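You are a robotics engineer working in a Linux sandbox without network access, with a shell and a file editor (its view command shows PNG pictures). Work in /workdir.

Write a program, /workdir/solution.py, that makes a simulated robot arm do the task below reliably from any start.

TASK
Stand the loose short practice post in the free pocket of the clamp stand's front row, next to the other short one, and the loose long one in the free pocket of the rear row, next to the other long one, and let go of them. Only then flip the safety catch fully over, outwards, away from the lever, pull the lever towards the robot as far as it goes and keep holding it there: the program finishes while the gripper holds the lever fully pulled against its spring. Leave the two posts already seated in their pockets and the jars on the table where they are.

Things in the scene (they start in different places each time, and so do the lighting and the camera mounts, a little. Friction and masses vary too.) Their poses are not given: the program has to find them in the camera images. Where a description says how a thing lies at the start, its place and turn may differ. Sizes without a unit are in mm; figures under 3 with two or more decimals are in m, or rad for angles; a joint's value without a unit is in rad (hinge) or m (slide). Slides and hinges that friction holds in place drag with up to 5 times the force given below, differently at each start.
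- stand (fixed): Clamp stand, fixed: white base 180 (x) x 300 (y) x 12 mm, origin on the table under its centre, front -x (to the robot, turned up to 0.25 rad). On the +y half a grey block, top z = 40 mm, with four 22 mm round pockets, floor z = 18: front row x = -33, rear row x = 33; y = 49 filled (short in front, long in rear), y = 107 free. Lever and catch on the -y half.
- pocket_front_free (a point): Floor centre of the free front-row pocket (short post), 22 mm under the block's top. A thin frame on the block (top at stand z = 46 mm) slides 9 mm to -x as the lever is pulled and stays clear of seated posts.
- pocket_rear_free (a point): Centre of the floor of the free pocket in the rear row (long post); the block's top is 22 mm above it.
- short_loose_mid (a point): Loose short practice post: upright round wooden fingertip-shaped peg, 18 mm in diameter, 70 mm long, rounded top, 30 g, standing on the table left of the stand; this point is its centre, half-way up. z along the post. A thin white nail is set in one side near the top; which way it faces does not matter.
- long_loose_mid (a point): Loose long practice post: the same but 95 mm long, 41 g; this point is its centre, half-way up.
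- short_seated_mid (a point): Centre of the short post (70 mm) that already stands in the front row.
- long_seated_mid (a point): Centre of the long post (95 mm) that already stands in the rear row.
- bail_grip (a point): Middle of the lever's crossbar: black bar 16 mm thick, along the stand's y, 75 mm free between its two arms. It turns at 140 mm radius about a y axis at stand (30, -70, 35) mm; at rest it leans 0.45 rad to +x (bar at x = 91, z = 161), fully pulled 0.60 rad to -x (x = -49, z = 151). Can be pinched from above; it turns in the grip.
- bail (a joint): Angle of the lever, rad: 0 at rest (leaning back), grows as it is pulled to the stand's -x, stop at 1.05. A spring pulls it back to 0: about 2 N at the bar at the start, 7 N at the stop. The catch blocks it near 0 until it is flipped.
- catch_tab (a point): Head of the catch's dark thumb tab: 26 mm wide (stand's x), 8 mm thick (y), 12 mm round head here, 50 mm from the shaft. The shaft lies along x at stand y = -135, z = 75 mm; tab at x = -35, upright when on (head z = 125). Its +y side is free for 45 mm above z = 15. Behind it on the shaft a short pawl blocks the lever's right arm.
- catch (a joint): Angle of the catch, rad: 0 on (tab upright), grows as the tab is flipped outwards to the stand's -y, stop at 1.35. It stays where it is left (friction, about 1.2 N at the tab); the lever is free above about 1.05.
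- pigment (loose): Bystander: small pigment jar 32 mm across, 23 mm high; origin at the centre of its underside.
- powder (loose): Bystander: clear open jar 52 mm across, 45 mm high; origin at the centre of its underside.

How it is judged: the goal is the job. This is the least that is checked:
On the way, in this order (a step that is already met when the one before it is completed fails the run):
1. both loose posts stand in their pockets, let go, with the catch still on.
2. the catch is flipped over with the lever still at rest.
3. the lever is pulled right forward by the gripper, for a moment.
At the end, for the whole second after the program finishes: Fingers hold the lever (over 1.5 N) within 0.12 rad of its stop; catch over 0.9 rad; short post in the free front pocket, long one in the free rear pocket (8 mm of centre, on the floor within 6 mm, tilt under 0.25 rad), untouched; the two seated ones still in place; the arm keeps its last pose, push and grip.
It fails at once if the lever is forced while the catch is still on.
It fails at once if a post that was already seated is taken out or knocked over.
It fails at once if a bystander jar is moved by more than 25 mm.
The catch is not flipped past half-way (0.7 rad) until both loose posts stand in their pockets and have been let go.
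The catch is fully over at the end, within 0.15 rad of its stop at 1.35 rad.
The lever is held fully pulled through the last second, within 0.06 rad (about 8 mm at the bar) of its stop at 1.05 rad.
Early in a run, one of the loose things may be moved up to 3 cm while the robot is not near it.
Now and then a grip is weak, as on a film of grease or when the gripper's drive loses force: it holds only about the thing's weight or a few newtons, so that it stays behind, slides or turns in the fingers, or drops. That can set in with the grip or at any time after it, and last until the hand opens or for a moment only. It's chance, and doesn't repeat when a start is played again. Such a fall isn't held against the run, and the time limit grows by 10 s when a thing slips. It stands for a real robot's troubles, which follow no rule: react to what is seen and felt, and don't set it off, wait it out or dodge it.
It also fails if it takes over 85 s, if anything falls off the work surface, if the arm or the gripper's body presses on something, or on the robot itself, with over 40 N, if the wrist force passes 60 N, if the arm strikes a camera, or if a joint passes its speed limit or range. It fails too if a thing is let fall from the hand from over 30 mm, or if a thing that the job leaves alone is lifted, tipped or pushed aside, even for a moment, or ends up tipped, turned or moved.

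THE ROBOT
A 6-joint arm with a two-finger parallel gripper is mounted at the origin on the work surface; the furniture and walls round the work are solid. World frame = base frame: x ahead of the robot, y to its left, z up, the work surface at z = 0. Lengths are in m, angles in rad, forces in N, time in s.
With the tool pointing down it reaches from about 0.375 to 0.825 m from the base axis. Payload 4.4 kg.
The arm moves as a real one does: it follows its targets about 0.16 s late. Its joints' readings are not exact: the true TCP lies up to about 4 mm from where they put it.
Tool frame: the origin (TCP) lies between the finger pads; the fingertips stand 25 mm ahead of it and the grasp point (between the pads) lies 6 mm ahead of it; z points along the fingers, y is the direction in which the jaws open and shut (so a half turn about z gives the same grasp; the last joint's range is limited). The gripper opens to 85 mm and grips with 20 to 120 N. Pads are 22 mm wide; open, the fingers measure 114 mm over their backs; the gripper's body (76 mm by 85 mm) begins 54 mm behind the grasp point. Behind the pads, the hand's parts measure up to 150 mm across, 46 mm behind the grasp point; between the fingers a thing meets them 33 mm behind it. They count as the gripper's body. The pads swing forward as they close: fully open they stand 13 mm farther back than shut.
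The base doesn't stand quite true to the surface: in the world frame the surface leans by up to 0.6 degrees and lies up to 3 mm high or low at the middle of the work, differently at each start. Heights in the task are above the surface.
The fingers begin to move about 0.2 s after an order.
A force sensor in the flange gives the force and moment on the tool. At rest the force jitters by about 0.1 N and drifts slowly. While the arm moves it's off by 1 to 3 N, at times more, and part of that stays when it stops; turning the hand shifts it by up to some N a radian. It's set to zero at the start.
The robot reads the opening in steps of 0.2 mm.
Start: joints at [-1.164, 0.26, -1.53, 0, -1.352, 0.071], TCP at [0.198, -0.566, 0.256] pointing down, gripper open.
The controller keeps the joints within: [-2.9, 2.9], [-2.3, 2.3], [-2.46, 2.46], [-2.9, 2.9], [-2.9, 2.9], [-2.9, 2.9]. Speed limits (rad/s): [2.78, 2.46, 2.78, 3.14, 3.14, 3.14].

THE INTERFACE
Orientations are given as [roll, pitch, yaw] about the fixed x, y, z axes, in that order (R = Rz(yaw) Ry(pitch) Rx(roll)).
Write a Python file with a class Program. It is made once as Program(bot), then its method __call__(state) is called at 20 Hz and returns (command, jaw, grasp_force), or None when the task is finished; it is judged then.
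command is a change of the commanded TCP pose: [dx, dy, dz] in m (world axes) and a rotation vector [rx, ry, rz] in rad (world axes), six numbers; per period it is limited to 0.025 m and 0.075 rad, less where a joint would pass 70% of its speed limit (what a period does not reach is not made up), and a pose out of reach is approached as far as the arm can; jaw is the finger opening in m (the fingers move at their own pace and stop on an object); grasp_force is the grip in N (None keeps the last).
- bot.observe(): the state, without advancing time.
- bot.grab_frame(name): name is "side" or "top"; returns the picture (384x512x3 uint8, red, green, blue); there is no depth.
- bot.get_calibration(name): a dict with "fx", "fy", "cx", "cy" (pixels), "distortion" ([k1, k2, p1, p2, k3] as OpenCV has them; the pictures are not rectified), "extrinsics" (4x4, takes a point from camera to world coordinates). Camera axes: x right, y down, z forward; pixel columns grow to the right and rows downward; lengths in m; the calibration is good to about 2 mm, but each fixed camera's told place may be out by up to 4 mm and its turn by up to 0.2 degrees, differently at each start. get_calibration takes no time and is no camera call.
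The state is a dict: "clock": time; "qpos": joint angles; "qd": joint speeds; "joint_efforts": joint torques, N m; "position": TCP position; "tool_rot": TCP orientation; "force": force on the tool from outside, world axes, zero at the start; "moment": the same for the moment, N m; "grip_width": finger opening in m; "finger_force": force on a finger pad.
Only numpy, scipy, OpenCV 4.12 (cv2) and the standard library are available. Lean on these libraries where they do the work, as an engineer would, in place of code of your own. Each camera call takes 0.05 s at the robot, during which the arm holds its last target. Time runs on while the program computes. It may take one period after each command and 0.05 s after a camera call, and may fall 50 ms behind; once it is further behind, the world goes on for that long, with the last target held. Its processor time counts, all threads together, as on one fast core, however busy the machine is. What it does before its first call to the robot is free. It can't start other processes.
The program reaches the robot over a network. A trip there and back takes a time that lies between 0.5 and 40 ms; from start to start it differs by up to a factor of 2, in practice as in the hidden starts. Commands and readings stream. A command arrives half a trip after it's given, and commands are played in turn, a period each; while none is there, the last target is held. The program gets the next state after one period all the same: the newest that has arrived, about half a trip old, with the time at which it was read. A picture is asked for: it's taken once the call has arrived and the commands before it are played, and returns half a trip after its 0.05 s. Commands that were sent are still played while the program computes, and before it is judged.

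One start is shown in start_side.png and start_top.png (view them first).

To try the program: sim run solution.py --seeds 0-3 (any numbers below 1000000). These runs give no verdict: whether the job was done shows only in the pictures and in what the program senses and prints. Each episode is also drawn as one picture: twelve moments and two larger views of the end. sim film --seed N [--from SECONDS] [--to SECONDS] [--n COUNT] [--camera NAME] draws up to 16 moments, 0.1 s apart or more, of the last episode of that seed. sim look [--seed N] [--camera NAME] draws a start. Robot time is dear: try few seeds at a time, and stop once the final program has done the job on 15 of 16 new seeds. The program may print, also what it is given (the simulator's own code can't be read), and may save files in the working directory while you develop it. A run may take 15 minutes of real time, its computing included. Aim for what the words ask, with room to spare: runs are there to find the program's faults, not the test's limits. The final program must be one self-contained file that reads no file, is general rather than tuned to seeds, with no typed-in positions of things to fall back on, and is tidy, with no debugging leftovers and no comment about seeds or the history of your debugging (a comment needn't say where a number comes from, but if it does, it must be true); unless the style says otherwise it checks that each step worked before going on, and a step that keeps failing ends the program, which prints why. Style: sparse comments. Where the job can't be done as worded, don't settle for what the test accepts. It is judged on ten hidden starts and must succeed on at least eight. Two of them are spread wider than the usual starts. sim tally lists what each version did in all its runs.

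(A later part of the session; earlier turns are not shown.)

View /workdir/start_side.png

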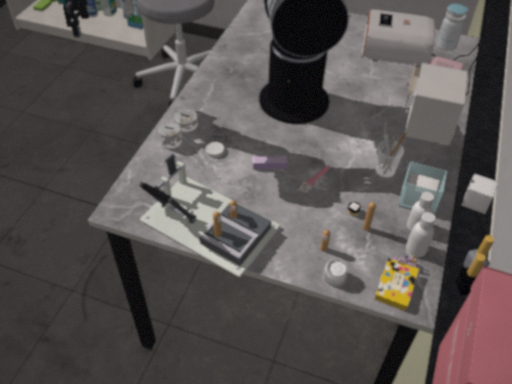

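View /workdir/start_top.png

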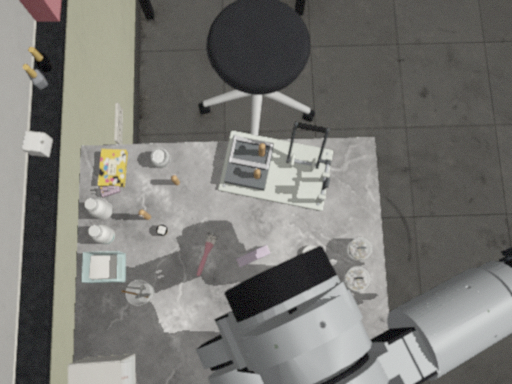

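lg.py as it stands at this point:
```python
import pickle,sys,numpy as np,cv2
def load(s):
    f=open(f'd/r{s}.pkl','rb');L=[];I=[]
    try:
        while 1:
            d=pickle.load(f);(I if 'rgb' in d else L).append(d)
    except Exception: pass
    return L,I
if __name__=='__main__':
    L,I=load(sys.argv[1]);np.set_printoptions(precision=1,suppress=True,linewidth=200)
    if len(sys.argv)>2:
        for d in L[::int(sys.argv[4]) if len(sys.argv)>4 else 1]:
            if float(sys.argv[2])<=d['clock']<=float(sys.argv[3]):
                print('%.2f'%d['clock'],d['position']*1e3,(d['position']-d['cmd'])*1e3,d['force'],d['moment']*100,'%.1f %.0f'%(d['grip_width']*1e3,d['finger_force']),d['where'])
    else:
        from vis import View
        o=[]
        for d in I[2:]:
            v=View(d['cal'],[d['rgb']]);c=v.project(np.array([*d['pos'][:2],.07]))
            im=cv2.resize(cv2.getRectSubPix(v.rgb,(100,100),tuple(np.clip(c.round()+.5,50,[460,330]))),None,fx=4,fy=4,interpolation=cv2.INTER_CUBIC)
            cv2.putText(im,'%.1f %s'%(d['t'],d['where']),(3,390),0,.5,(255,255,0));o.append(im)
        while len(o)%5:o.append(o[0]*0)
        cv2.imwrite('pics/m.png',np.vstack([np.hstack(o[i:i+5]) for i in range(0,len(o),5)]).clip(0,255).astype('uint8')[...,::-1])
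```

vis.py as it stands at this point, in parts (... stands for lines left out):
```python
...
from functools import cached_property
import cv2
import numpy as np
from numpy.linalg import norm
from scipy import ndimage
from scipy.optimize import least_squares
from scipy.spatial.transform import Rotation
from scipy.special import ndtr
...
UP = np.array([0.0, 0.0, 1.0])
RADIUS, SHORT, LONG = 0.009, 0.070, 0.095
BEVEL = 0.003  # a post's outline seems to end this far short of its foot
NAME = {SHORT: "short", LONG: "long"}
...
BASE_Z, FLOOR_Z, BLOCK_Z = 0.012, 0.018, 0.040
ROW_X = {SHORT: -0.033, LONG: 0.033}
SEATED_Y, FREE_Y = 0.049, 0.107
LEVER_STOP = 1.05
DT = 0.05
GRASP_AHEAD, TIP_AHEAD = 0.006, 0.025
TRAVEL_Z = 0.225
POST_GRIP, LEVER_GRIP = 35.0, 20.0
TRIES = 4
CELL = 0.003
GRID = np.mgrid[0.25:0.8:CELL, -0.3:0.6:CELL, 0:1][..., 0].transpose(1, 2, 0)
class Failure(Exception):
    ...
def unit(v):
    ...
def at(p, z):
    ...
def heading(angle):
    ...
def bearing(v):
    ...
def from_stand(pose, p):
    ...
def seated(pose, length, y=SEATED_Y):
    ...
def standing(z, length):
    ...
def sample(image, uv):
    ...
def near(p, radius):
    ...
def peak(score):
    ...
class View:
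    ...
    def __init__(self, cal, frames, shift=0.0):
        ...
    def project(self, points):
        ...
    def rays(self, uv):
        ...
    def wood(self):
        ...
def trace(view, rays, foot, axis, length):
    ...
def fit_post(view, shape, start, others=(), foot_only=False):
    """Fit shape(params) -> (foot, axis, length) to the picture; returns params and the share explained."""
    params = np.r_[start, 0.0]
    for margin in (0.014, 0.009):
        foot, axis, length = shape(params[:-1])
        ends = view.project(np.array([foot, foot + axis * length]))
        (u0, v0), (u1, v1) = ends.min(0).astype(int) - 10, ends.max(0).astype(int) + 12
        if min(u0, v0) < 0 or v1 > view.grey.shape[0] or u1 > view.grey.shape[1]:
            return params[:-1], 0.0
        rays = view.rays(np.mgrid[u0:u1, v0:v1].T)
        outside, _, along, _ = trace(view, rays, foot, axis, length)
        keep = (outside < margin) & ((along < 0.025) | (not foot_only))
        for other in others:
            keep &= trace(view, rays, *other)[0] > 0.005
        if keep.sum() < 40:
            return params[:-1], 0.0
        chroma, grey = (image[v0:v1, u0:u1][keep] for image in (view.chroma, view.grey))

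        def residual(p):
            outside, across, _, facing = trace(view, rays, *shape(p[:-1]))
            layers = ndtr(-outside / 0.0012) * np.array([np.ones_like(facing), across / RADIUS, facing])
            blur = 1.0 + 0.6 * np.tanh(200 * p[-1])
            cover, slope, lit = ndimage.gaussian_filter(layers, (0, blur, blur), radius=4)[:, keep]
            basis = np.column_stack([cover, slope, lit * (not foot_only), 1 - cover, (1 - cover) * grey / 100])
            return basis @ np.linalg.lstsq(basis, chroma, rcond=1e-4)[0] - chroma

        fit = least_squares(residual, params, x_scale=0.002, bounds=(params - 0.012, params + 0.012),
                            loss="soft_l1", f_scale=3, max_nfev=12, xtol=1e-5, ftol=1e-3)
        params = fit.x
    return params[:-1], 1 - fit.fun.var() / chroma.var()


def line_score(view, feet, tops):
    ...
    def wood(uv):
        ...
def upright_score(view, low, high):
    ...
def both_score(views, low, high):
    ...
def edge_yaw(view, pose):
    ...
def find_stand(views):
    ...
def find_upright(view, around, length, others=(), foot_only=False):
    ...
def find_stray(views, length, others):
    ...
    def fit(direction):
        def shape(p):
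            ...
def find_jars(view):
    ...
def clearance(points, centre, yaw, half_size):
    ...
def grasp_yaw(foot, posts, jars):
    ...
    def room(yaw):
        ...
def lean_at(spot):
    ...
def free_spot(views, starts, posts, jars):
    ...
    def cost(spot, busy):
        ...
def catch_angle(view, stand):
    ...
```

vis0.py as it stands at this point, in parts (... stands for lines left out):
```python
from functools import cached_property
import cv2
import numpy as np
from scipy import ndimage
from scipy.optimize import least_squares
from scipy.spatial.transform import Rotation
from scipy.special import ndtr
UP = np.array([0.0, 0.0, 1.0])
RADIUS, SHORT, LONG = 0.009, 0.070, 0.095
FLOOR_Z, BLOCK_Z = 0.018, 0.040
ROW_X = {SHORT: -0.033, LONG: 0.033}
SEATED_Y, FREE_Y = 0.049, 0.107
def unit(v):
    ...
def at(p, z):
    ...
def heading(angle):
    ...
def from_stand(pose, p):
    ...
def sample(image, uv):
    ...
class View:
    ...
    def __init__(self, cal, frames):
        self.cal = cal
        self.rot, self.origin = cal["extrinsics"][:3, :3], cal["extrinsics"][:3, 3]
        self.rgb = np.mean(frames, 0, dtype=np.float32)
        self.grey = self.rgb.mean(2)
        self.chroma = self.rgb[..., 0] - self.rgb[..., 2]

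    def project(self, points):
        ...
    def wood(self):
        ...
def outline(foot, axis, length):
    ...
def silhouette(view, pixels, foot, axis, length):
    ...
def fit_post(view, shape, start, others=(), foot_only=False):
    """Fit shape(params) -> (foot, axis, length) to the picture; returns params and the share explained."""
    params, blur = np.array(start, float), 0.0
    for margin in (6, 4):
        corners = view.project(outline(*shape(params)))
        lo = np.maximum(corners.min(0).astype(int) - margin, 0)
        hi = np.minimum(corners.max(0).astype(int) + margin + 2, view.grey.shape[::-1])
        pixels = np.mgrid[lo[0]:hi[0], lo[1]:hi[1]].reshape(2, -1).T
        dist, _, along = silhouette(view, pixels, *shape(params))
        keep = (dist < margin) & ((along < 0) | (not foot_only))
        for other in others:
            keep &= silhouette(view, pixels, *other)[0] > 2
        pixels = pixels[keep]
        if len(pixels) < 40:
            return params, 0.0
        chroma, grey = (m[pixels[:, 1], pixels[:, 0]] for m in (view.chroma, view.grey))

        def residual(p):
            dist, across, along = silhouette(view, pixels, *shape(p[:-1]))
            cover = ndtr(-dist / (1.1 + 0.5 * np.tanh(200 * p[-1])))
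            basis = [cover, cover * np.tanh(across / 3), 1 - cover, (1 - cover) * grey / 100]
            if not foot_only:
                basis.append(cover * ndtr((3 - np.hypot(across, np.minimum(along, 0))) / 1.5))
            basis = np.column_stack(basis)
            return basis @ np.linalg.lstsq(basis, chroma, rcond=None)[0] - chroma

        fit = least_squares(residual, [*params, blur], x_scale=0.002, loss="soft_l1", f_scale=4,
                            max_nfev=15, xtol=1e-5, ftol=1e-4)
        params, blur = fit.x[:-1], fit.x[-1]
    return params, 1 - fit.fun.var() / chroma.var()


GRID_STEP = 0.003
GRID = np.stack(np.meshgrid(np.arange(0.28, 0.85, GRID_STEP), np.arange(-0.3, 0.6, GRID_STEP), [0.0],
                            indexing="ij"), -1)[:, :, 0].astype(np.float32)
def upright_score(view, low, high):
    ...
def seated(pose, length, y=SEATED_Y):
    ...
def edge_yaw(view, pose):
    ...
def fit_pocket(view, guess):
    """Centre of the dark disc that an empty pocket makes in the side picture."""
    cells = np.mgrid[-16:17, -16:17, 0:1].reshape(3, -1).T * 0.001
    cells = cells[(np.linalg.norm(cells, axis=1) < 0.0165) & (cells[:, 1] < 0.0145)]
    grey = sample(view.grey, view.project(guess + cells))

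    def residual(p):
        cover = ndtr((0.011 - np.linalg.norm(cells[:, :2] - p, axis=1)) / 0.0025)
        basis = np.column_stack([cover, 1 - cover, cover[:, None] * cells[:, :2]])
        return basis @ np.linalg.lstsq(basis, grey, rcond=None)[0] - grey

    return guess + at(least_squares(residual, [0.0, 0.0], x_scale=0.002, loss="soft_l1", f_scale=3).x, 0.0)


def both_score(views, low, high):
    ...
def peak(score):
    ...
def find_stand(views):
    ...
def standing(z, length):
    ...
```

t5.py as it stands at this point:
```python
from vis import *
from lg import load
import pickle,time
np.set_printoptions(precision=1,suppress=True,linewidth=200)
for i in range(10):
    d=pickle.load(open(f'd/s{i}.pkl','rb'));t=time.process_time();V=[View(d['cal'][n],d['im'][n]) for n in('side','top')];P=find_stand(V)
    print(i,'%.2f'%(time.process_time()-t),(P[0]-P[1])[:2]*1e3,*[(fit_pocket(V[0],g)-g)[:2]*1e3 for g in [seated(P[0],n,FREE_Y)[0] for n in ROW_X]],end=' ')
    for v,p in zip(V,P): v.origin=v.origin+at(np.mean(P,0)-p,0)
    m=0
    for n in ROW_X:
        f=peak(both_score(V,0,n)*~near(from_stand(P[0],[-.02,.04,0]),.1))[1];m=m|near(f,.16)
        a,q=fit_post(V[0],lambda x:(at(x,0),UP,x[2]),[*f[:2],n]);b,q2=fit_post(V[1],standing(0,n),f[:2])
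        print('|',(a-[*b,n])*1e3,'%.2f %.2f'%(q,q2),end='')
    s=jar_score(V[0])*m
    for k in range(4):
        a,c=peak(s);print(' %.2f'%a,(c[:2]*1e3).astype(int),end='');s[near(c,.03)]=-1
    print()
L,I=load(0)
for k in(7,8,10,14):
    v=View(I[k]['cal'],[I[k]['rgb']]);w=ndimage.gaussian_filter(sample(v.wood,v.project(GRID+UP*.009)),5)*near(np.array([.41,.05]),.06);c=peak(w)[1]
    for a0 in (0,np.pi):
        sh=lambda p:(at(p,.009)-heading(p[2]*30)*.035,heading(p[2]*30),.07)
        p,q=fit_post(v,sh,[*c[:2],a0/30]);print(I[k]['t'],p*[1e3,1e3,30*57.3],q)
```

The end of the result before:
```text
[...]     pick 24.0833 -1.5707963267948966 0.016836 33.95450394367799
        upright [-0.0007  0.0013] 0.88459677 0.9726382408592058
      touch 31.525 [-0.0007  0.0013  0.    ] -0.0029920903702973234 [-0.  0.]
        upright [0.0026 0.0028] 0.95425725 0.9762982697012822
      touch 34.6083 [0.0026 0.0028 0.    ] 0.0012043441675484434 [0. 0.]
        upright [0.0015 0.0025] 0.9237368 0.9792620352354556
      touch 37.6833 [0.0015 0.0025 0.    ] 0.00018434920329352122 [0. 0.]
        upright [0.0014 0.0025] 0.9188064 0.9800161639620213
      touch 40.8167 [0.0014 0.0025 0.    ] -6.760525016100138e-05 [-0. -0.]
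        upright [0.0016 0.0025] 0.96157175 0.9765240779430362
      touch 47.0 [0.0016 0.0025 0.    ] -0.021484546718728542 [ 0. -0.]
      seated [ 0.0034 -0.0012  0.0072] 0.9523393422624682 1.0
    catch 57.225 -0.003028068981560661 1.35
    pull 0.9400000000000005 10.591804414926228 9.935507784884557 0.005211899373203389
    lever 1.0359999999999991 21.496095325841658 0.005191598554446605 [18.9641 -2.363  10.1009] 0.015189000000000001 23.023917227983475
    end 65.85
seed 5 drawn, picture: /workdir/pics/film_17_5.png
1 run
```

```bash
cd /workdir; python3 lg.py 5; for t in 31.2 34.3 37.4 40.55; do python3 lg.py 5 $t $(echo "$t+.5"|bc 2>/dev/null || python3 -c "print($t+.5)") 2| cut -c1-100; echo; done; python3 lg.py 5 43 47 6| cut -c1-100; echo; python3 lg.py 3 11 15 3 | cut -c1-120; python3 - <<'E'
from lg import *
for s in (2,):
    L,I=load(s);w=None
    for d in L:
        if d['where']!=w: w=d['where'];print('%.1f'%d['clock'],w,end=' | ')
    k=np.argmax([np.linalg.norm(d['force']) for d in L]);print(L[k])
E
```

View /workdir/pics/m.png

View /workdir/pics/film_17_5.png

```text
31.27 [574.2  78.8 126.6] [ 0.1 -0.3  2.1] [-2.7 -5.5  1.4] [-31.7  18.6  23.5] 16.8 34 seat/insert/
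31.38 [574.1  78.8 125.9] [ 0.  -0.3  2.1] [-3.2 -4.1  2.2] [ 4.  45.8 23.1] 16.8 34 seat/insert/tou
31.48 [574.1  78.8 125.3] [ 0.1 -0.3 -1. ] [-4.5 -2.2  4.2] [41.  73.6 22.6] 16.8 34 seat/insert/tou
31.57 [574.   78.8 124.8] [-0.  -0.3 -3.1] [-5.9 -1.1  5.5] [77.8 98.2 25.5] 16.8 34 seat/insert/mov
31.68 [574.   78.8 124.7] [ -0.   -0.3 -10. ] [-5.9 -1.1  3.7] [77.4 97.8 25.7] 16.8 34 seat/insert/

34.36 [570.9  77.3 127.6] [ 0.2 -0.5  2.1] [-2.2 -5.2  0.1] [-30.4  13.3  21.5] 16.8 34 seat/insert/
34.46 [571.   77.3 127.1] [ 0.2 -0.5  2.3] [-2.  -5.3 -0.2] [-32.   14.1  22.7] 16.8 34 seat/insert/
34.56 [571.1  77.3 126.5] [ 0.3 -0.4 -1. ] [-2.  -4.6  7.3] [-21.4  16.5  22.4] 16.8 35 seat/insert/
34.66 [571.2  77.3 126.2] [ 0.5 -0.4 -2.9] [-2.8 -3.7 11.9] [-3.7 28.2 21.4] 16.8 36 seat/insert/mov
34.76 [571.2  77.3 126.2] [ 0.5 -0.4 -9.8] [-2.8 -3.8  9.9] [-4.  26.8 22.4] 16.8 35 seat/insert/mov

37.43 [569.5  77.3 128. ] [-0.   0.1  2. ] [-2.8 -5.5  0.3] [-30.5  19.   23.9] 16.8 34 seat/insert/
37.53 [569.5  77.3 127.3] [-0.   0.2  2. ] [-2.  -5.8  0.4] [-35.1  15.2  23.7] 16.8 34 seat/insert/
37.63 [569.6  77.3 126.7] [ 0.1  0.2 -1. ] [-2.5 -5.3  7.4] [-26.4  17.5  23.9] 16.8 35 seat/insert/
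37.73 [569.8  77.4 126.5] [ 0.3  0.2 -2.8] [-2.4 -5.  11.3] [-22.3  23.5  21.7] 16.8 36 seat/insert/
37.83 [569.8  77.4 126.5] [ 0.3  0.2 -9.7] [-2.4 -4.8 10.4] [-22.1  22.8  22.4] 16.8 36 seat/insert/

40.62 [574.6  78.  127.5] [ 0.3 -0.8  2.1] [-2.1 -5.3 -0.1] [-32.1  13.1  22.6] 16.8 34 seat/insert/
40.72 [574.7  78.  126.9] [ 0.4 -0.7  2.2] [-2.3 -5.5  0.7] [-31.2  17.5  21.8] 16.8 35 seat/insert/
40.82 [574.8  78.1 126.5] [ 0.5 -0.7 -1.3] [-3.8 -4.8 12.8] [-20.7  41.7  22.9] 16.8 36 seat/insert/
40.92 [574.9  78.  126.5] [ 0.5 -0.7 -5.7] [-3.9 -4.8 11.7] [-21.7  41.3  23.1] 16.8 36 seat/insert/
41.02 [574.9  78.  126.5] [  0.5  -0.7 -12.6] [-3.7 -4.6 11.8] [-23.1  42.2  23.1] 16.8 36 seat/inse

43.20 [572.1  80.1 134.1] [ 1.1 -0.2  4.7] [-2.7 -5.2 -0.5] [-32.8  16.1  23.5] 16.8 35 seat/insert/
43.50 [571.   79.9 129.1] [ 0.  -0.4  1.9] [-2.2 -5.1 -0.1] [-30.2  15.5  21.6] 16.8 35 seat/insert/
43.80 [571.2  80.  127.4] [ 0.2 -0.4  2.3] [-2.6 -5.2 -0.1] [-31.9  17.6  23.9] 16.8 35 seat/insert/
44.10 [571.1  80.  125.1] [ 0.1 -0.4  2.1] [-2.4 -5.5 -0.2] [-33.4  13.9  23.2] 16.8 35 seat/insert/
44.40 [571.1  79.9 123. ] [ 0.1 -0.4  2.1] [-2.4 -5.7 -0. ] [-32.4  14.6  22.7] 16.8 35 seat/insert/
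44.70 [571.1  79.9 120.9] [ 0.1 -0.4  2.1] [-1.9 -5.1 -0.1] [-31.   13.9  23.5] 16.8 35 seat/insert/
45.00 [571.1  79.9 118.8] [ 0.1 -0.4  2.1] [-2.5 -5.5 -0.5] [-31.7  17.   24.6] 16.8 35 seat/insert/
45.30 [571.1  79.9 116.7] [ 0.1 -0.4  2.1] [-2.2 -5.  -0.2] [-30.2  15.1  21.5] 16.8 35 seat/insert/
45.60 [571.1  79.9 114.6] [ 0.1 -0.4  2.1] [-2.4 -5.2 -0.3] [-32.   15.3  23.3] 16.8 35 seat/insert/
45.90 [571.1  79.9 112.5] [ 0.1 -0.4  2.1] [-2.1 -5.1  0.4] [-29.7  16.   23.6] 16.8 35 seat/insert/
46.20 [571.   80.3 110.4] [ 0. -0.  2.] [-2.4 -5.4  0.2] [-32.9  17.8  23.1] 16.8 35 seat/insert/tou
46.50 [571.   80.3 108.2] [ 0. -0.  2.] [-2.3 -5.6 -0.2] [-34.   15.5  24.7] 16.8 35 seat/insert/tou
46.80 [571.   80.3 106.2] [ 0. -0.  2.] [-2.4 -5.5 -0.1] [-32.7  15.6  22.7] 16.8 35 seat/insert/tou

11.07 [451.  -64.  151.5] [-0.9  0.  13.2] [-2.9 -0.1 -1.3] [ 0.3  3.6 -0.1] 16.7 34 seat/insert/move
11.22 [450.5 -64.4 140.4] [-1.4 -0.4  5.2] [-3.3 -0.9 -0.3] [ 0.4  4.6 -0.6] 16.7 34 seat/insert/move
11.37 [451.1 -64.4 136.1] [-0.8 -0.5  1.1] [-3.1 -0.2 -0.6] [-0.1  3.7 -0.6] 16.7 34 seat/insert/move
11.52 [452.  -64.5 135.8] [ 0.  -0.5  0.8] [-3.3 -0.3 -1.2] [0.2 5.5 0.2] 16.7 34 seat/insert/wait
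11.67 [452.2 -64.5 135.8] [ 0.3 -0.5  0.8] [-3.4 -0.3 -1.1] [-0.7  4.8  1.2] 16.7 34 seat/insert/wait
11.99 [452.2 -64.5 135.8] [ 0.7 -1.9  2.3] [-3.4 -0.4 -1. ] [0.3 5.1 0.6] 16.7 34 seat/insert/touch_down/wait
12.14 [452.3 -64.5 135.4] [ 1.4 -4.   6.4] [-3.  -0.2 -0.8] [-0.4  4.   0.6] 16.7 34 seat/insert/touch_down
12.29 [451.3 -64.1 132.3] [ 0.6 -4.3  7.9] [-3.1 -0.5 -0.2] [-0.2  4.7  1.5] 16.7 34 seat/insert/touch_down
12.44 [450.7 -62.  127.5] [ 0.1 -2.4  7.6] [-3.1 -0.6 -0.7] [0.5 4.2 0.5] 16.7 34 seat/insert/touch_down
12.59 [450.6 -60.6 122.3] [-0.  -1.1  6.3] [-3.   0.  -1.4] [0.7 4.2 1.2] 16.7 34 seat/insert/touch_down
12.74 [450.4 -60.1 117.7] [-0.2 -0.6  4.3] [-3.3 -0.5 -0.9] [-1.   5.1  0.6] 16.7 34 seat/insert/touch_down
12.89 [450.5 -60.  114.7] [-0.2 -0.5  3.2] [-3.1 -0.3 -1. ] [0.9 5.3 0.4] 16.7 34 seat/insert/touch_down
13.04 [450.7 -59.9 113. ] [ 0.1 -0.5  2.6] [-3.1 -0.4 -0.8] [0.1 3.9 0.3] 16.7 34 seat/insert/touch_down
13.19 [450.8 -59.9 111.7] [ 0.2 -0.5  2.3] [-3.1 -0.5 -0.9] [ 0.7  3.7 -0.4] 16.7 34 seat/insert/touch_down
13.34 [450.8 -59.9 110.5] [ 0.2 -0.4  2.2] [-3.4 -0.5 -0.6] [-0.1  5.   0.3] 16.7 34 seat/insert/touch_down
13.49 [450.7 -59.9 109.4] [ 0.1 -0.4  2.2] [-2.7 -0.3 -0.7] [-0.1  4.   0.5] 16.7 34 seat/insert/touch_down
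13.64 [450.7 -59.9 108.3] [ 0.1 -0.4  2.1] [-2.5 -0.2 -0.6] [0.5 4.2 1. ] 16.7 34 seat/insert/touch_down
13.79 [450.7 -59.9 107.2] [ 0.1 -0.4  2.1] [-3.3 -0.5 -0. ] [-0.5  3.4 -0.1] 16.7 34 seat/insert/touch_down
13.94 [450.7 -59.8 106.2] [ 0.1 -0.4  2.1] [-3.3 -0.2 -0.5] [-0.1  4.8  0.4] 16.7 34 seat/insert/touch_down
14.09 [450.7 -59.9 105.1] [ 0.1 -0.4  2.1] [-3.5 -0.1 -0.7] [-0.5  4.4  1.2] 16.7 34 seat/insert/touch_down
14.24 [450.7 -59.9 104.1] [ 0.1 -0.4  2.1] [-3.1 -0.2 -0.8] [0.9 4.4 0.2] 16.7 34 seat/insert/touch_down
14.39 [450.7 -59.9 103. ] [ 0.1 -0.4  2.1] [-3.1 -0.7 -0.6] [-0.   4.   1.3] 16.7 34 seat/insert/touch_down
14.54 [450.7 -59.9 102. ] [ 0.1 -0.4  2.1] [-3.5 -0.3 -0.8] [0.1 4.  1.5] 16.7 34 seat/insert/touch_down
14.69 [450.9 -59.9 101. ] [ 0.2 -0.5 -1.5] [-2.8 -1.9 -0.1] [-38.5 -18.1   0.2] 16.7 34 seat/insert/touch_down
14.84 [450.9 -59.9 100.8] [  0.3  -0.5 -10. ] [-2.4 -2.7  0.8] [-55.9 -32.7   1.5] 16.7 34 seat/insert/move
14.99 [448.1 -59.8 102. ] [ -2.5  -0.3 -13.3] [-3.1 -0.9 -2.2] [-1.7  3.6 -0.5] 16.7 34 seat/insert/move
0.0  | 0.7 seat/pick/point_down/move | 5.0 seat/pick/move | 6.3 seat/pick/settle/wait | 6.5 seat/pick/set_jaw/wait | 7.0 seat/pick/move | 8.2 seat/insert/point_down/move | 9.8 seat/insert/move | 10.9 seat/insert/wait | 11.4 seat/insert/touch_down/wait | 11.5 seat/insert/touch_down | 18.0 seat/insert/set_jaw/wait | 18.4 seat/rise/move | 19.9 seat/pick/point_down/move | 22.4 seat/pick/move | 23.8 seat/pick/settle/wait | 23.9 seat/pick/set_jaw/wait | 24.5 seat/pick/move | 25.7 seat/insert/point_down/move | 27.1 seat/insert/move | 28.1 seat/insert/wait | 28.6 seat/insert/touch_down/wait | 28.8 seat/insert/touch_down | 35.0 seat/insert/set_jaw/wait | 35.5 seat/rise/move | 36.8 retry/flip_catch/point_down/move | 38.0 retry/flip_catch/move | 39.1 retry/flip_catch/wait | 39.4 retry/flip_catch/move | 40.4 retry/flip_catch | 42.0 retry/flip_catch/touch_down | 44.9 retry/flip_catch/rise/move | 46.1 retry/pull_lever/point_down/move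 | 47.9 retry/pull_lever/move | 49.1 retry/pull_lever/settle/wait | 49.2 retry/pull_lever/wait | 49.4 retry/pull_lever/set_jaw/wait | 50.0 retry/pull_lever/swing | {'clock': 50.075, 'qpos': array([-2.00606053e-01,  2.55884262e-01, -1.71342535e+00,  1.22346490e-03,
       -1.17382359e+00, -1.57070469e+00]), 'qd': array([-0.00045872,  0.00127196, -0.00092283, -0.00058266, -0.00050703,
        0.00097089]), 'joint_efforts': array([ 20.01149969, -33.26296942,  12.54578107,   4.00431176,
         6.2740574 ,  -0.72042946]), 'position': array([ 0.54859958, -0.15473491,  0.16886354]), 'tool_rot': array([-3.14005185e+00, -1.12760573e-03,  1.36972387e+00]), 'force': array([-18.7838225 ,   8.57751631,  37.2206729 ]), 'moment': array([ 0.83383698,  2.72641262, -0.03088887]), 'finger_force': 28.874056041240692, 'grip_width': 0.015189000000000001, 'cmd': array([ 0.54818047, -0.15440642,  0.17027164]), 'where': 'retry/pull_lever/swing', 'jaw': 0.0}
```

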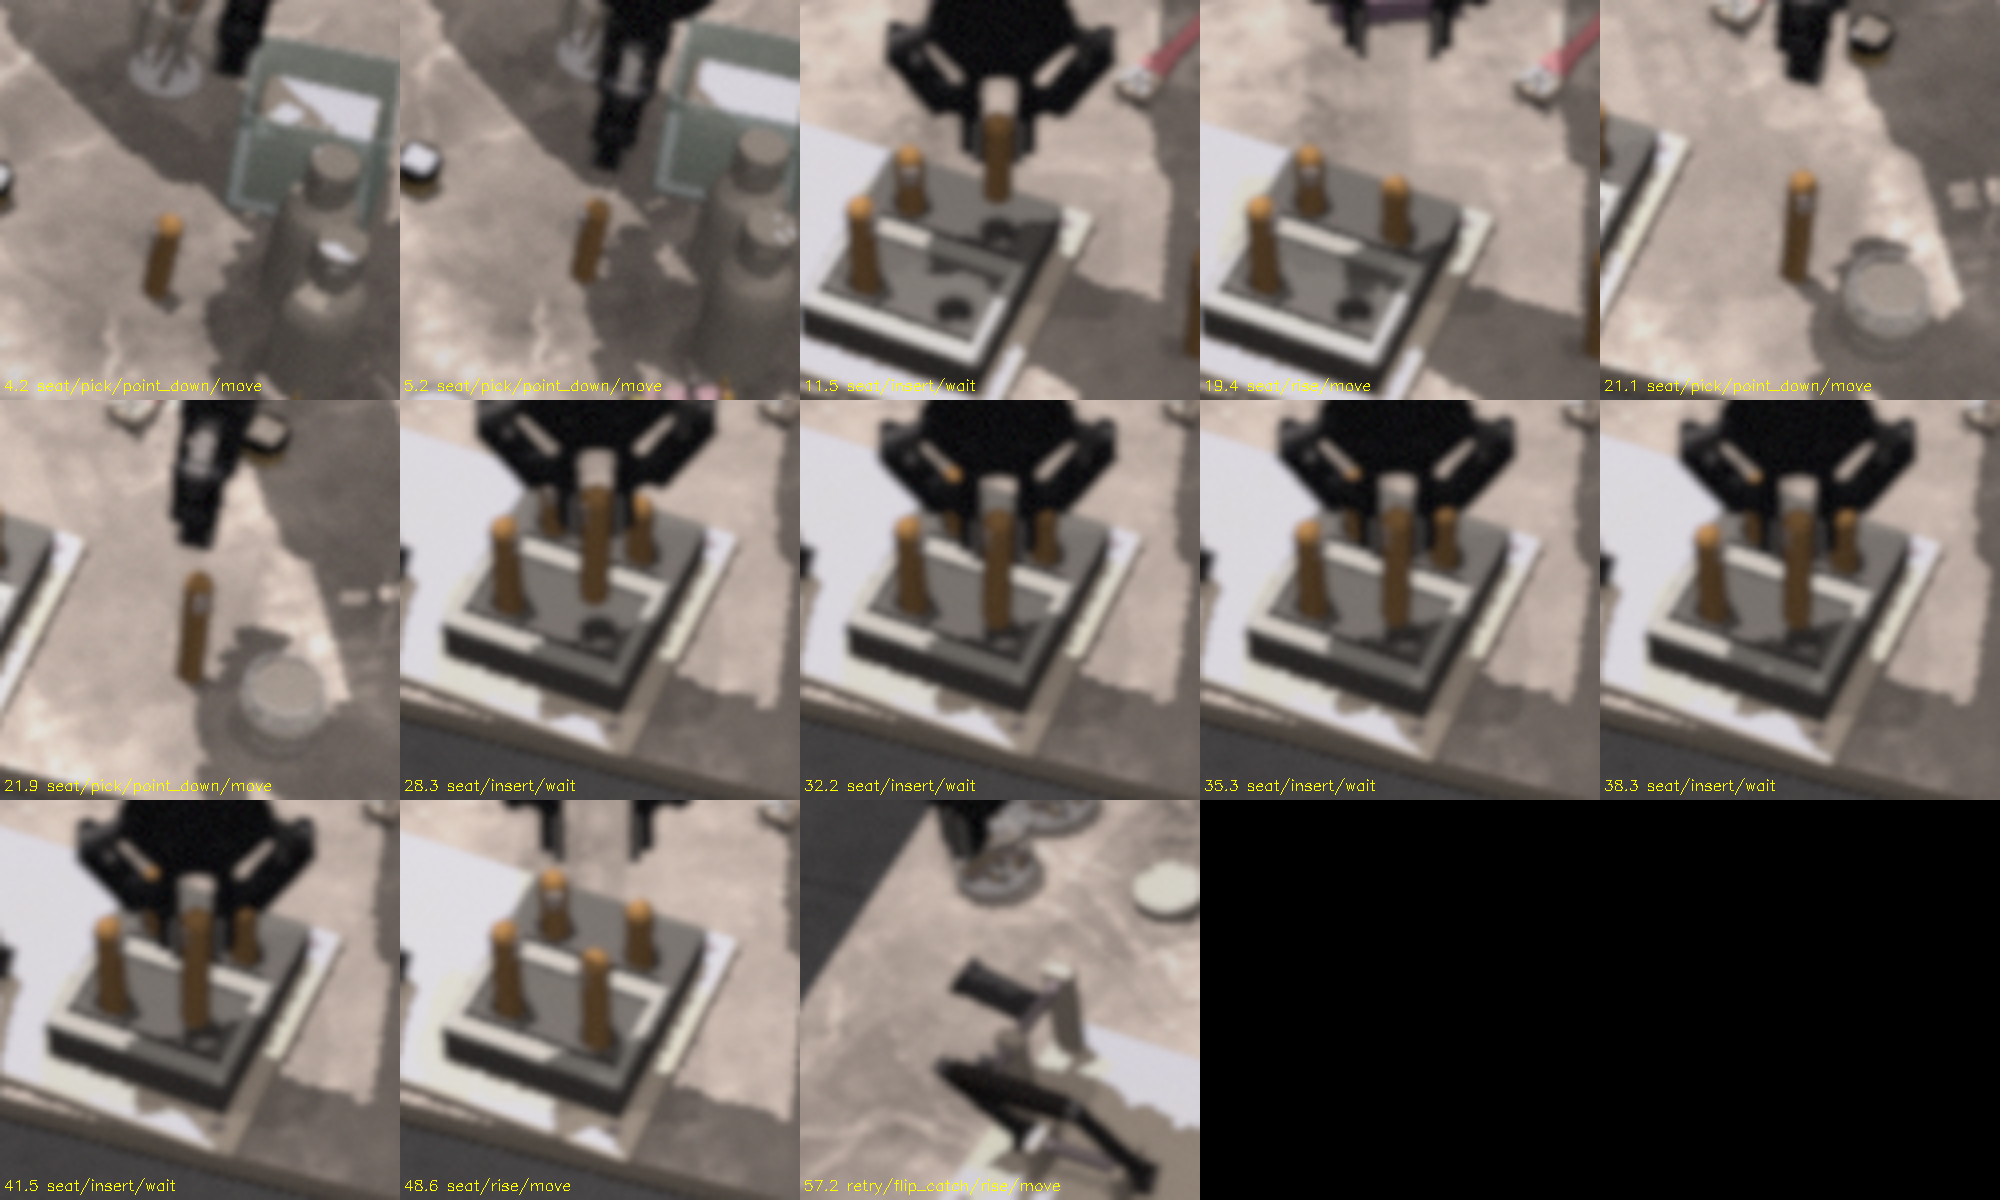

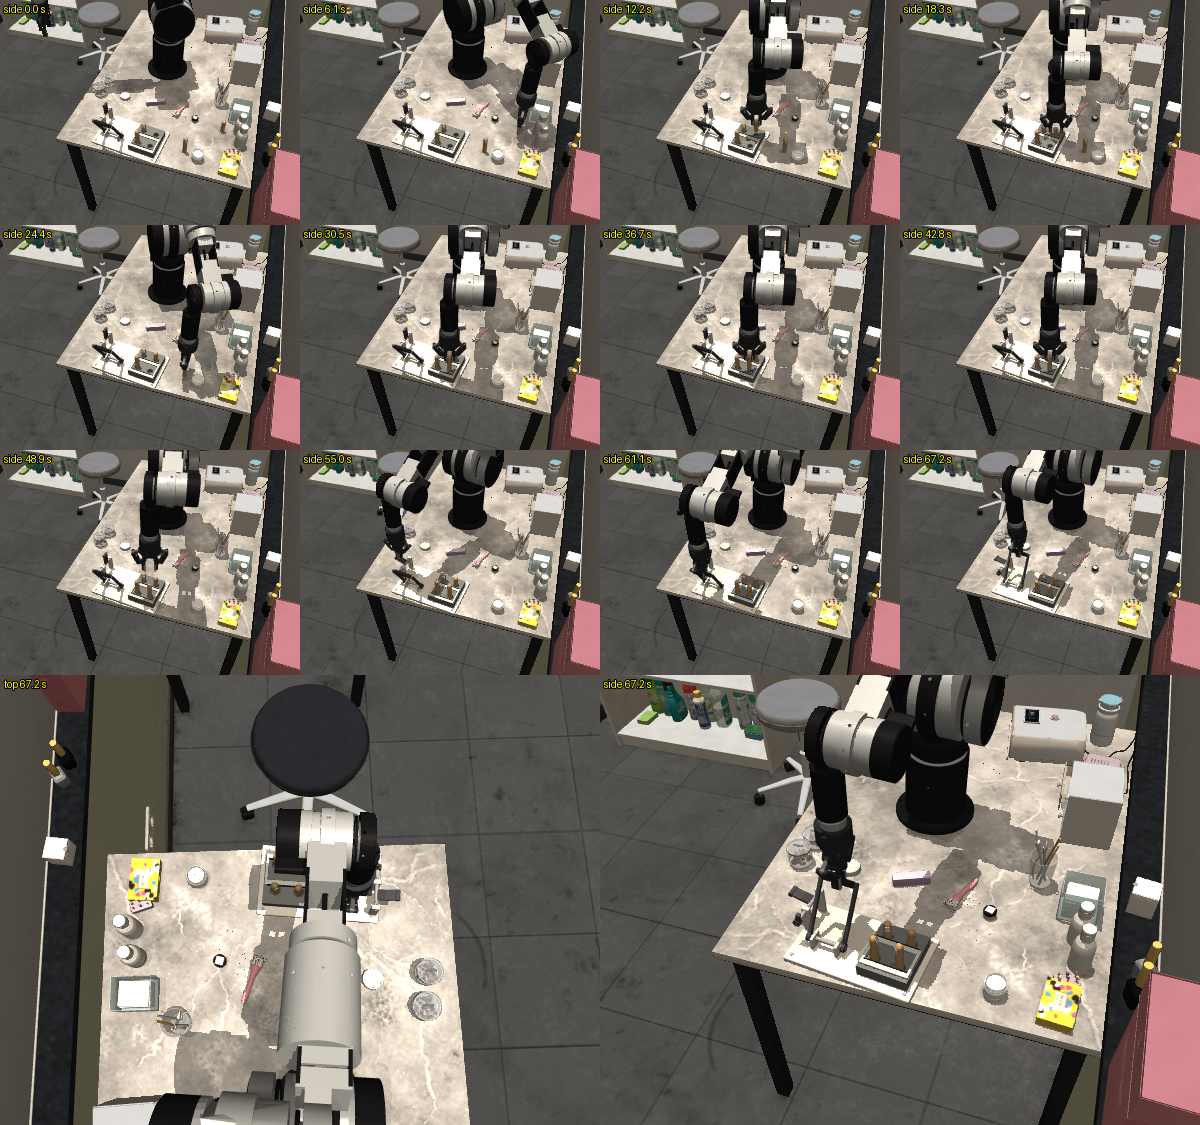

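```bash
cd /workdir; cat > t6.py <<'E'
import sys,re
from lg import load
src=re.sub(r".*#DBG\n","",open('vis.py').read())
src=src.replace("np.linalg.lstsq(basis, chroma, rcond=1e-4)[0] - chroma","np.linalg.solve(basis.T@basis+np.diag([1e-6,RID*slope@slope+1e-6,1e-6,1e-6,1e-6]), basis.T@chroma) - chroma").replace("        params = fit.x\n","        params = fit.x;BL.append(1+.6*np.tanh(200*params[-1]))\n")
exec(src);BL=[]
from vis0 import fit_pocket
np.set_printoptions(precision=1,suppress=True,linewidth=200)
for s in sys.argv[1:]:
  L,I=load(s)
  for RID in(0,.3,100):
    V=[View(d['cal'],[d['rgb']]) for d in I];P=find_stand(V[:2]);print(s,'RID',RID,'blur',np.round(BL[-6:],2))
    ends=[k for k in range(1,len(L)) if 'insert/touch_down' in L[k-1]['where'] and ('set_jaw' in L[k]['where'] or 'hook' in L[k]['where'])];t0=0
    for n,k in zip(ROW_X,ends):
        e=L[k-8];hang=L[k]['position'][2]-.018;pk=seated(P[0],n,FREE_Y)[0];R=Rotation.from_euler('z',-bearing(V[0].origin-pk));o=[]
        for d,v in zip(I,V):
            if t0<d['t']<e['clock'] and d['where'].endswith('insert/wait'):
                tcp=np.array([np.interp(d['t']+.07,[x['clock'] for x in L],[x['position'][j] for x in L]) for j in range(3)])
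                f=find_upright(v,tcp-UP*hang,n,foot_only=True);o.append(R.apply(pk-(f-tcp)-e['position'])[:2]*1e3);f0=min(L,key=lambda x:abs(x['clock']-d['t']-.5))['force']
        print('     F',R.apply(e['force']-f0)[:2],'pk',R.apply(fit_pocket(V[0],pk)-pk)[:2]*1e3,'aim-went',*o,round(BL[-1],2));t0=e['clock']
E
python3 t6.py 0 1 2 3 5
```

```text
0 RID 0 blur [0.6 0.6 1.5 0.6 0.6 0.6]
     F [-1.6  1.6] pk [1.9 1.4] aim-went [-5.6  0.4] [-0.9  0.2] [-0.7  0.3] [-1.   0.3] 0.87
     F [-4.2  1.5] pk [2.1 1.5] aim-went [-2.6  0.3] 0.9
0 RID 0.3 blur [0.6 0.6 0.7 0.6 0.6 0.6]
     F [-1.6  1.6] pk [1.8 1.3] aim-went [-5.6  0.5] [-0.9  0.3] [-0.6  0.4] [-1.   0.4] 0.87
     F [-4.2  1.5] pk [2.1 1.4] aim-went [-2.6  0.4] 0.9
0 RID 100 blur [0.6 0.6 0.7 0.6 0.6 0.6]
     F [-1.6  1.6] pk [1.9 0.5] aim-went [-5.7  1.3] [-0.9  1.1] [-0.7  1.2] [-1.   1.3] 0.87
     F [-4.2  1.5] pk [2.  0.7] aim-went [-2.6  1. ] 0.9
1 RID 0 blur [0.5 0.5 0.6 0.5 0.5 0.5]
     F [-2.3 -0.5] pk [ 1.9 -0.7] aim-went [-2.3 -2.1] [-2.3  0.3] 0.88
     F [-2.6 -1.9] pk [ 2.1 -1.1] aim-went [-3.1 -0.4] 0.86
1 RID 0.3 blur [0.5 0.5 0.5 0.5 0.5 0.5]
     F [-2.3 -0.5] pk [ 1.8 -0.7] aim-went [-2.1 -1.2] [-2.3  0.3] 0.89
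     F [-2.6 -1.9] pk [ 2.1 -1.1] aim-went [-3.1  0.3] 0.85
1 RID 100 blur [0.5 0.5 0.5 0.5 0.5 0.5]
     F [-2.3 -0.5] pk [1.7 0. ] aim-went [-1.8 -0.7] [-2.1 -0.5] 0.88
     F [-2.6 -1.9] pk [ 1.9 -0.4] aim-went [-2.9 -0.4] 0.85
2 RID 0 blur [0.6 0.6 0.6 0.6 0.6 0.6]
     F [-0.5  0.2] pk [ 0.1 -0.4] aim-went [-1.2  0.3] 0.82
     F [-0.4  0.3] pk [-1.  -0.1] aim-went [-0.1  0.8] 0.97
2 RID 0.3 blur [0.6 0.6 0.6 0.6 0.6 0.6]
     F [-0.5  0.2] pk [ 0.  -0.7] aim-went [-1.2  0.1] 0.79
     F [-0.4  0.3] pk [-1.  -0.4] aim-went [0.1 0.7] 0.9
2 RID 100 blur [1.6 1.1 1.6 1.  1.6 1.2]
     F [-0.5  0.2] pk [-0.1 -1.3] aim-went [-1. -0.] 0.8
     F [-0.4  0.3] pk [-1.1 -0.9] aim-went [ 0.3 -0.5] 0.8
3 RID 0 blur [0.5 0.5 0.6 0.6 0.5 0.5]
     F [1.1 0.9] pk [ 2. -1.] aim-went [ 0.6 -2.3] [0.1 0.6] 0.89
     F [-0.2 -0.2] pk [ 2.7 -0.5] aim-went [-1.1 -0.2] 1.33
3 RID 0.3 blur [0.5 0.5 0.6 0.6 0.5 0.5]
     F [1.1 0.9] pk [ 1.9 -0.9] aim-went [ 0.8 -1.7] [0.2 0.5] 0.89
     F [-0.2 -0.2] pk [ 2.7 -0.4] aim-went [-0.9  1.3] 0.99
3 RID 100 blur [0.5 0.5 0.6 0.6 0.5 0.5]
     F [1.1 0.9] pk [ 2.  -0.6] aim-went [ 1.  -0.2] [0.2 0.2] 0.89
     F [-0.2 -0.2] pk [ 2.8 -0. ] aim-went [-0.5  2. ] 0.91
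5 RID 0 blur [0.5 0.5 0.5 0.6 0.5 0.5]
     F [-0.3  0.3] pk [ 1.7 -0.2] aim-went [-1.   0.3] 1.13
     F [-0.6 -0. ] pk [2.  0.4] aim-went [1.6 4.3] [ 0.3 -2.3] [ 0.5 -2.5] [ 0.4 -2.5] [ 0.3 -2.4] 1.36
5 RID 0.3 blur [0.5 0.5 0.5 0.6 0.5 0.5]
     F [-0.3  0.3] pk [ 1.7 -0.1] aim-went [-1.   0.7] 1.11
     F [-0.6 -0. ] pk [1.9 0.4] aim-went [1.6 3.5] [ 0.5 -1.3] [ 0.7 -1.5] [ 0.6 -1.6] [ 0.5 -1.5] 1.14
5 RID 100 blur [0.5 0.5 0.5 0.6 0.5 0.5]
     F [-0.3  0.3] pk [1.7 0.1] aim-went [-1.   1.5] 1.07
     F [-0.6 -0. ] pk [1.9 0.7] aim-went [1.9 0.7] [0.6 0.4] [1.  0.5] [0.8 0.2] [0.9 0.4] 0.92
```

```bash
cd /workdir; cat > t7.py <<'E'
import sys,re
from lg import load
exec(re.sub(r".*#DBG\n","",open('vis.py').read()).replace("cover, slope, lit * (not","cover, slope*(not foot_only), lit * (not"))
o=[]
for s in '01235':
    L,I=load(s);V=[View(d['cal'],[d['rgb']]) for d in I];P=find_stand(V[:2])
    h=[(d,v) for d,v in zip(I,V) if d['where'].endswith('insert/wait')];items=[(V[0],seated(P[0],LONG)[0])]
    for (d,v),n in zip((h[0],h[-1]),ROW_X): items.append((v,find_upright(v,d['pos']-UP*(n-.008),n,foot_only=True)))
    for v,f in items:
        a=heading(bearing(v.origin-f)+np.pi/2)
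        g=f+np.arange(.1,-.025,-.0004)[:,None,None]*UP+np.arange(-.02,.02,.0003)[None,:,None]*a
        im=cv2.remap(v.rgb,v.project(g).astype('f'),None,cv2.INTER_CUBIC);c=np.repeat((im[...,:1]-im[...,2:])*3+30,3,2)
        for m in(im,c): m[::6,[37,97]]=(255,0,0);m[250,::4]=(255,0,0)
        o.append(np.vstack([im*1.4,c]))
cv2.imwrite('pics/m.png',np.hstack(o).clip(0,255).astype('uint8')[...,::-1])
E
python3 t7.py
```

View /workdir/pics/m.png

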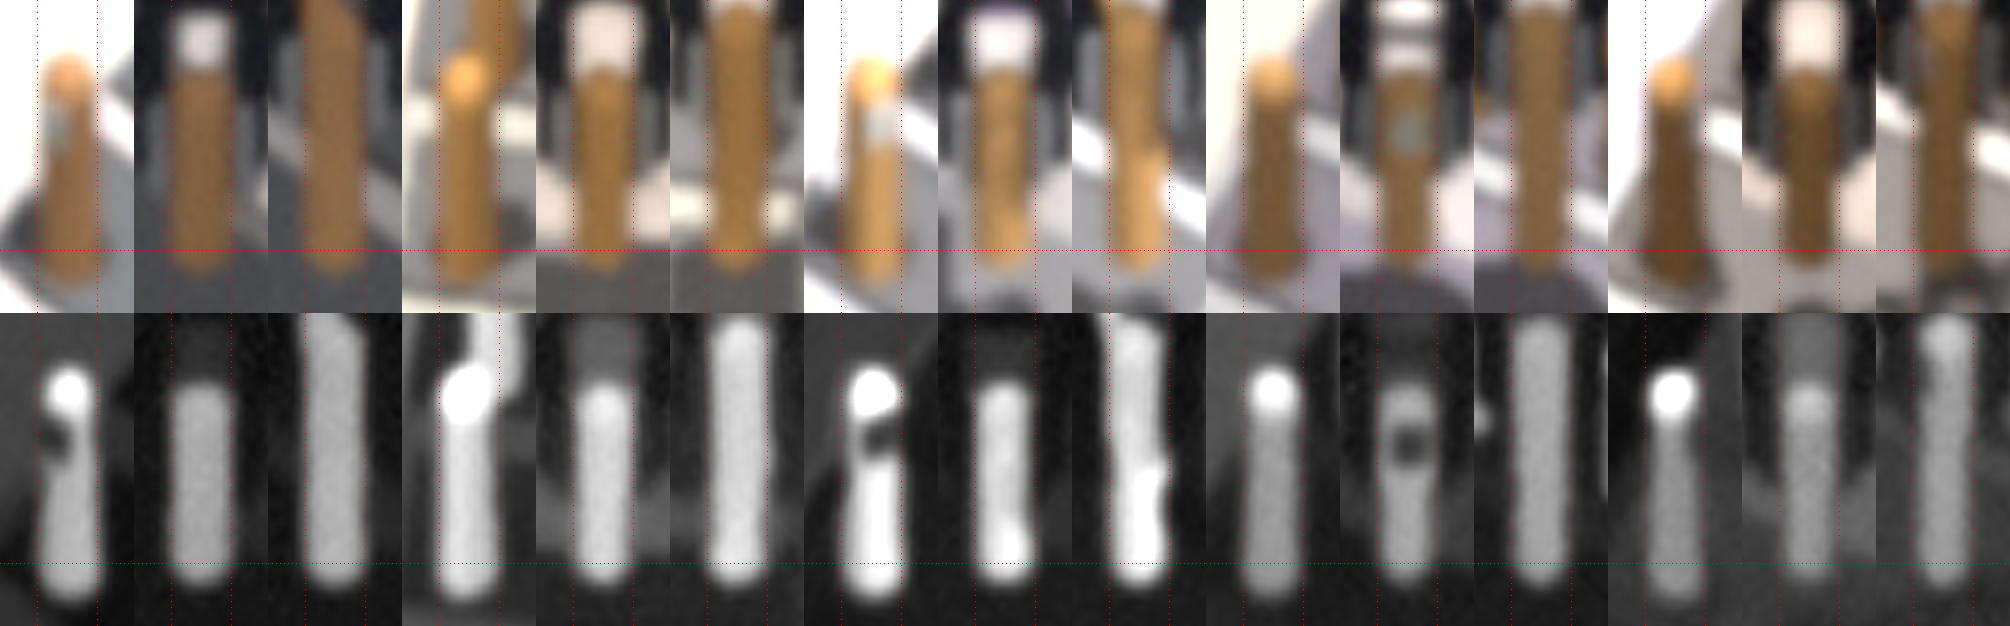

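```bash
cd /workdir; python3 - <<'E'
s=open('vis.py').read()
s=s.replace("        self.chroma = self.rgb[..., 0] - self.rgb[..., 2]\n","")
s=s.replace("        chroma, grey = (image[v0:v1, u0:u1][keep] for image in (view.chroma, view.grey))\n","""        # Edges blur in linear light.
        light = (view.rgb[v0:v1, u0:u1][keep] / 255.0).astype(float) ** 2.2
        chroma, grey = light[:, 0] - light[:, 2], light[:, 2] / (light[:, 2].mean() + 1e-6)
        chroma /= chroma.std() + 1e-6
""").replace("grey / 100","grey").replace("f_scale=3, max","f_scale=0.15, max").replace("1 - fit.fun.var() / chroma.var()","1 - fit.fun.var()")
open('vis.py','w').write(s)
s=open('vis0.py').read().replace("sample(view.grey, view.project(guess + cells))","sample(view.grey**2.2/500, view.project(guess + cells))")
open('vis0.py','w').write(s)
s=open('t5.py').read().replace("from lg","from vis0 import fit_pocket\nfrom lg")
a=s.index("    s=jar_score");b=s.index("    print()")
open('t5.py','w').write(s[:a]+s[b:])
E
python3 t5.py; python3 t6.py 0 1 2 3 5
```

```text
0 0.22 [-5.8  3.1] [2.  1.9] [2.2 2.2] | [-3.9 -0.6 -0.7] 0.97 0.99| [-3.2 -1.  -0.9] 0.98 0.97
1 0.22 [ 3.9 -4. ] [1.9 0. ] [ 2.4 -0.2] | [-0.8 -0.8  0.2] 0.99 0.99| [-3.  -0.6 -2.5] 0.99 0.98
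2 0.22 [4.3 2. ] [1.  0.9] [0.1 0.7] | [-3.2 -1.2 -1.6] 0.97 0.97| [-2.5 -0.7 -2.8] 0.98 0.98
3 0.21 [1.5 3.6] [2.6 0.6] [2.6 0.8] | [-1.7 -0.  -3. ] 0.98 1.00| [-1.2  0.2 -2.2] 0.98 0.99
4 0.19 [ 4.2 -3.5] [1.9 0.7] [2.3 1.1] | [-4.  -0.4 -1.4] 0.99 0.98| [-1.8  1.3 -0.1] 0.97 0.96
5 0.20 [ 1.5 -0.9] [1.2 0.7] [1.1 1. ] | [-7.5  0.1 -2.1] 0.98 0.98| [-16.6  -1.5 -17.5] 0.97 0.99
6 0.23 [0.2 5.9] [2.2 1. ] [2.5 1. ] | [-0.5 -0.7 -1.4] 0.97 0.98| [-4.8 -2.1 -5. ] 0.69 0.98
7 0.22 [-4.6 -1.6] [2.3 1.3] [2.4 1.2] | [-2.  -0.2 -0.6] 0.99 0.99| [-1.  -0.1  1.6] 0.97 0.98
8 0.23 [-1.7 -4. ] [2.2 0.8] [2.5 0.5] | [0.5 1.2 0.2] 0.98 0.93| [ 0.3  1.  -0.5] 0.98 0.98
9 0.24 [-1.4  0.7] [1.7 0.2] [1.9 0.7] | [-3.9 -1.2 -2.3] 0.99 0.97| [-2.6 -0.7 -2.8] 0.98 0.97
34.7083 [476.9  19.7  21.6] 0.8358670605166827
34.7083 [475.6  19.4 200.9] 0.9011510752889943
37.3833 [474.2  17.9  19.7] 0.5984910258307609
37.3833 [471.8  17.7 199.4] 0.6254719907663483
57.4833 [475.3  19.3  19. ] 0.8275184583228825
57.4833 [474.3  19.  199.3] 0.8828165879460786
0 RID 0 blur [0.7 0.6 0.7 0.7 0.6 0.6]
     F [-1.6  1.6] pk [2.6 1.1] aim-went [-6.9  0.4] [-2.1  0.3] [-1.9  0.4] [-2.3  0.4] 0.85
     F [-4.2  1.5] pk [2.9 1.1] aim-went [-3.9  0.5] 0.91
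0 RID 0.3 blur [0.7 0.6 0.7 0.7 0.6 0.6]
     F [-1.6  1.6] pk [2.6 1.1] aim-went [-6.9  0.5] [-2.1  0.4] [-1.8  0.5] [-2.3  0.5] 0.85
     F [-4.2  1.5] pk [2.9 1.1] aim-went [-3.8  0.5] 0.91
0 RID 100 blur [0.7 0.6 0.7 0.7 0.7 0.6]
     F [-1.6  1.6] pk [2.6 0.5] aim-went [-6.9  1.3] [-2.1  1.1] [-1.8  1.3] [-2.3  1.3] 0.84
     F [-4.2  1.5] pk [2.8 0.5] aim-went [-3.8  1. ] 0.91
1 RID 0 blur [0.6 0.6 0.6 0.6 0.6 0.6]
     F [-2.3 -0.5] pk [ 1.8 -0.5] aim-went [-2.1 -0.2] [-2.6  0.3] 0.9
     F [-2.6 -1.9] pk [ 2.3 -0.9] aim-went [-3.  -0.2] 0.92
1 RID 0.3 blur [0.6 0.6 0.6 0.6 0.6 0.6]
     F [-2.3 -0.5] pk [ 1.7 -0.4] aim-went [-2.  -0.3] [-2.5  0.2] 0.9
     F [-2.6 -1.9] pk [ 2.2 -0.8] aim-went [-2.9 -0.2] 0.92
1 RID 100 blur [0.6 0.6 0.6 0.6 0.6 0.6]
     F [-2.3 -0.5] pk [1.3 0.3] aim-went [-1.6 -1. ] [-2.1 -0.8] 0.9
     F [-2.6 -1.9] pk [ 1.8 -0.1] aim-went [-2.5 -0.8] 0.92
2 RID 0 blur [1.6 1.6 1.5 1.5 1.2 0.6]
     F [-0.5  0.2] pk [1.3 0.5] aim-went [-2.6  0.4] 0.83
     F [-0.4  0.3] pk [0.4 0.6] aim-went [-0.9  0.3] 0.94
2 RID 0.3 blur [1.6 1.1 1.6 1.6 0.6 0.6]
     F [-0.5  0.2] pk [1.3 0.3] aim-went [-2.5 -0.1] 0.75
     F [-0.4  0.3] pk [0.3 0.4] aim-went [-0.8  0.3] 0.89
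2 RID 100 blur [1.1 1.1 1.5 1.6 1.2 1.1]
     F [-0.5  0.2] pk [ 1.2 -0.8] aim-went [-2.3 -0.1] 0.81
     F [-0.4  0.3] pk [ 0.1 -0.6] aim-went [-0.7 -0.6] 0.81
3 RID 0 blur [0.6 0.6 0.7 0.6 0.6 0.6]
     F [1.1 0.9] pk [ 2.6 -0.5] aim-went [-0.2 -0.5] [-0.5  0.3] 0.97
     F [-0.2 -0.2] pk [ 2.7 -0.4] aim-went [-1.4  2. ] 0.95
3 RID 0.3 blur [0.6 0.6 0.7 0.6 0.6 0.6]
     F [1.1 0.9] pk [ 2.7 -0.5] aim-went [-0.2 -0.5] [-0.5  0.3] 0.97
     F [-0.2 -0.2] pk [ 2.7 -0.4] aim-went [-1.4  2. ] 0.95
3 RID 100 blur [0.6 0.6 0.7 0.7 0.6 0.6]
     F [1.1 0.9] pk [ 2.6 -0.4] aim-went [-0.1 -0.8] [-0.5 -0.2] 1.01
     F [-0.2 -0.2] pk [ 2.7 -0.3] aim-went [-1.4  1.8] 0.96
5 RID 0 blur [0.4 0.4 0.6 0.6 0.4 0.4]
     F [-0.3  0.3] pk [1.4 0.3] aim-went [-4.3  1.6] 0.4
     F [-0.6 -0. ] pk [1.3 0.6] aim-went [-1.8  0.5] [0.3 0.4] [0.2 0.4] [-0.1  0.1] [0.  0.4] 1.03
5 RID 0.3 blur [0.4 0.4 0.6 0.6 0.4 0.4]
     F [-0.3  0.3] pk [1.4 0.3] aim-went [-4.4  1.6] 0.4
     F [-0.6 -0. ] pk [1.3 0.6] aim-went [-1.8  0.6] [0.3 0.5] [0.2 0.4] [-0.1  0.1] [0.1 0.5] 1.03
5 RID 100 blur [0.4 0.4 0.6 0.6 0.4 0.4]
     F [-0.3  0.3] pk [1.4 0.3] aim-went [-4.4  1.6] 0.4
     F [-0.6 -0. ] pk [1.3 0.6] aim-went [-1.8  0.5] [0.3 0.6] [0.2 0.6] [-0.1  0.2] [0.  0.6] 1.03
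Traceback (most recent call last):
  File "/workdir/t5.py", line 18, in <module>
    v=View(I[k]['cal'],[I[k]['rgb']]);w=ndimage.gaussian_filter(sample(v.wood,v.project(GRID+UP*.009)),5)*near(np.array([.41,.05]),.06);c=peak(w)[1]
           ~^^^
IndexError: list index out of range
```

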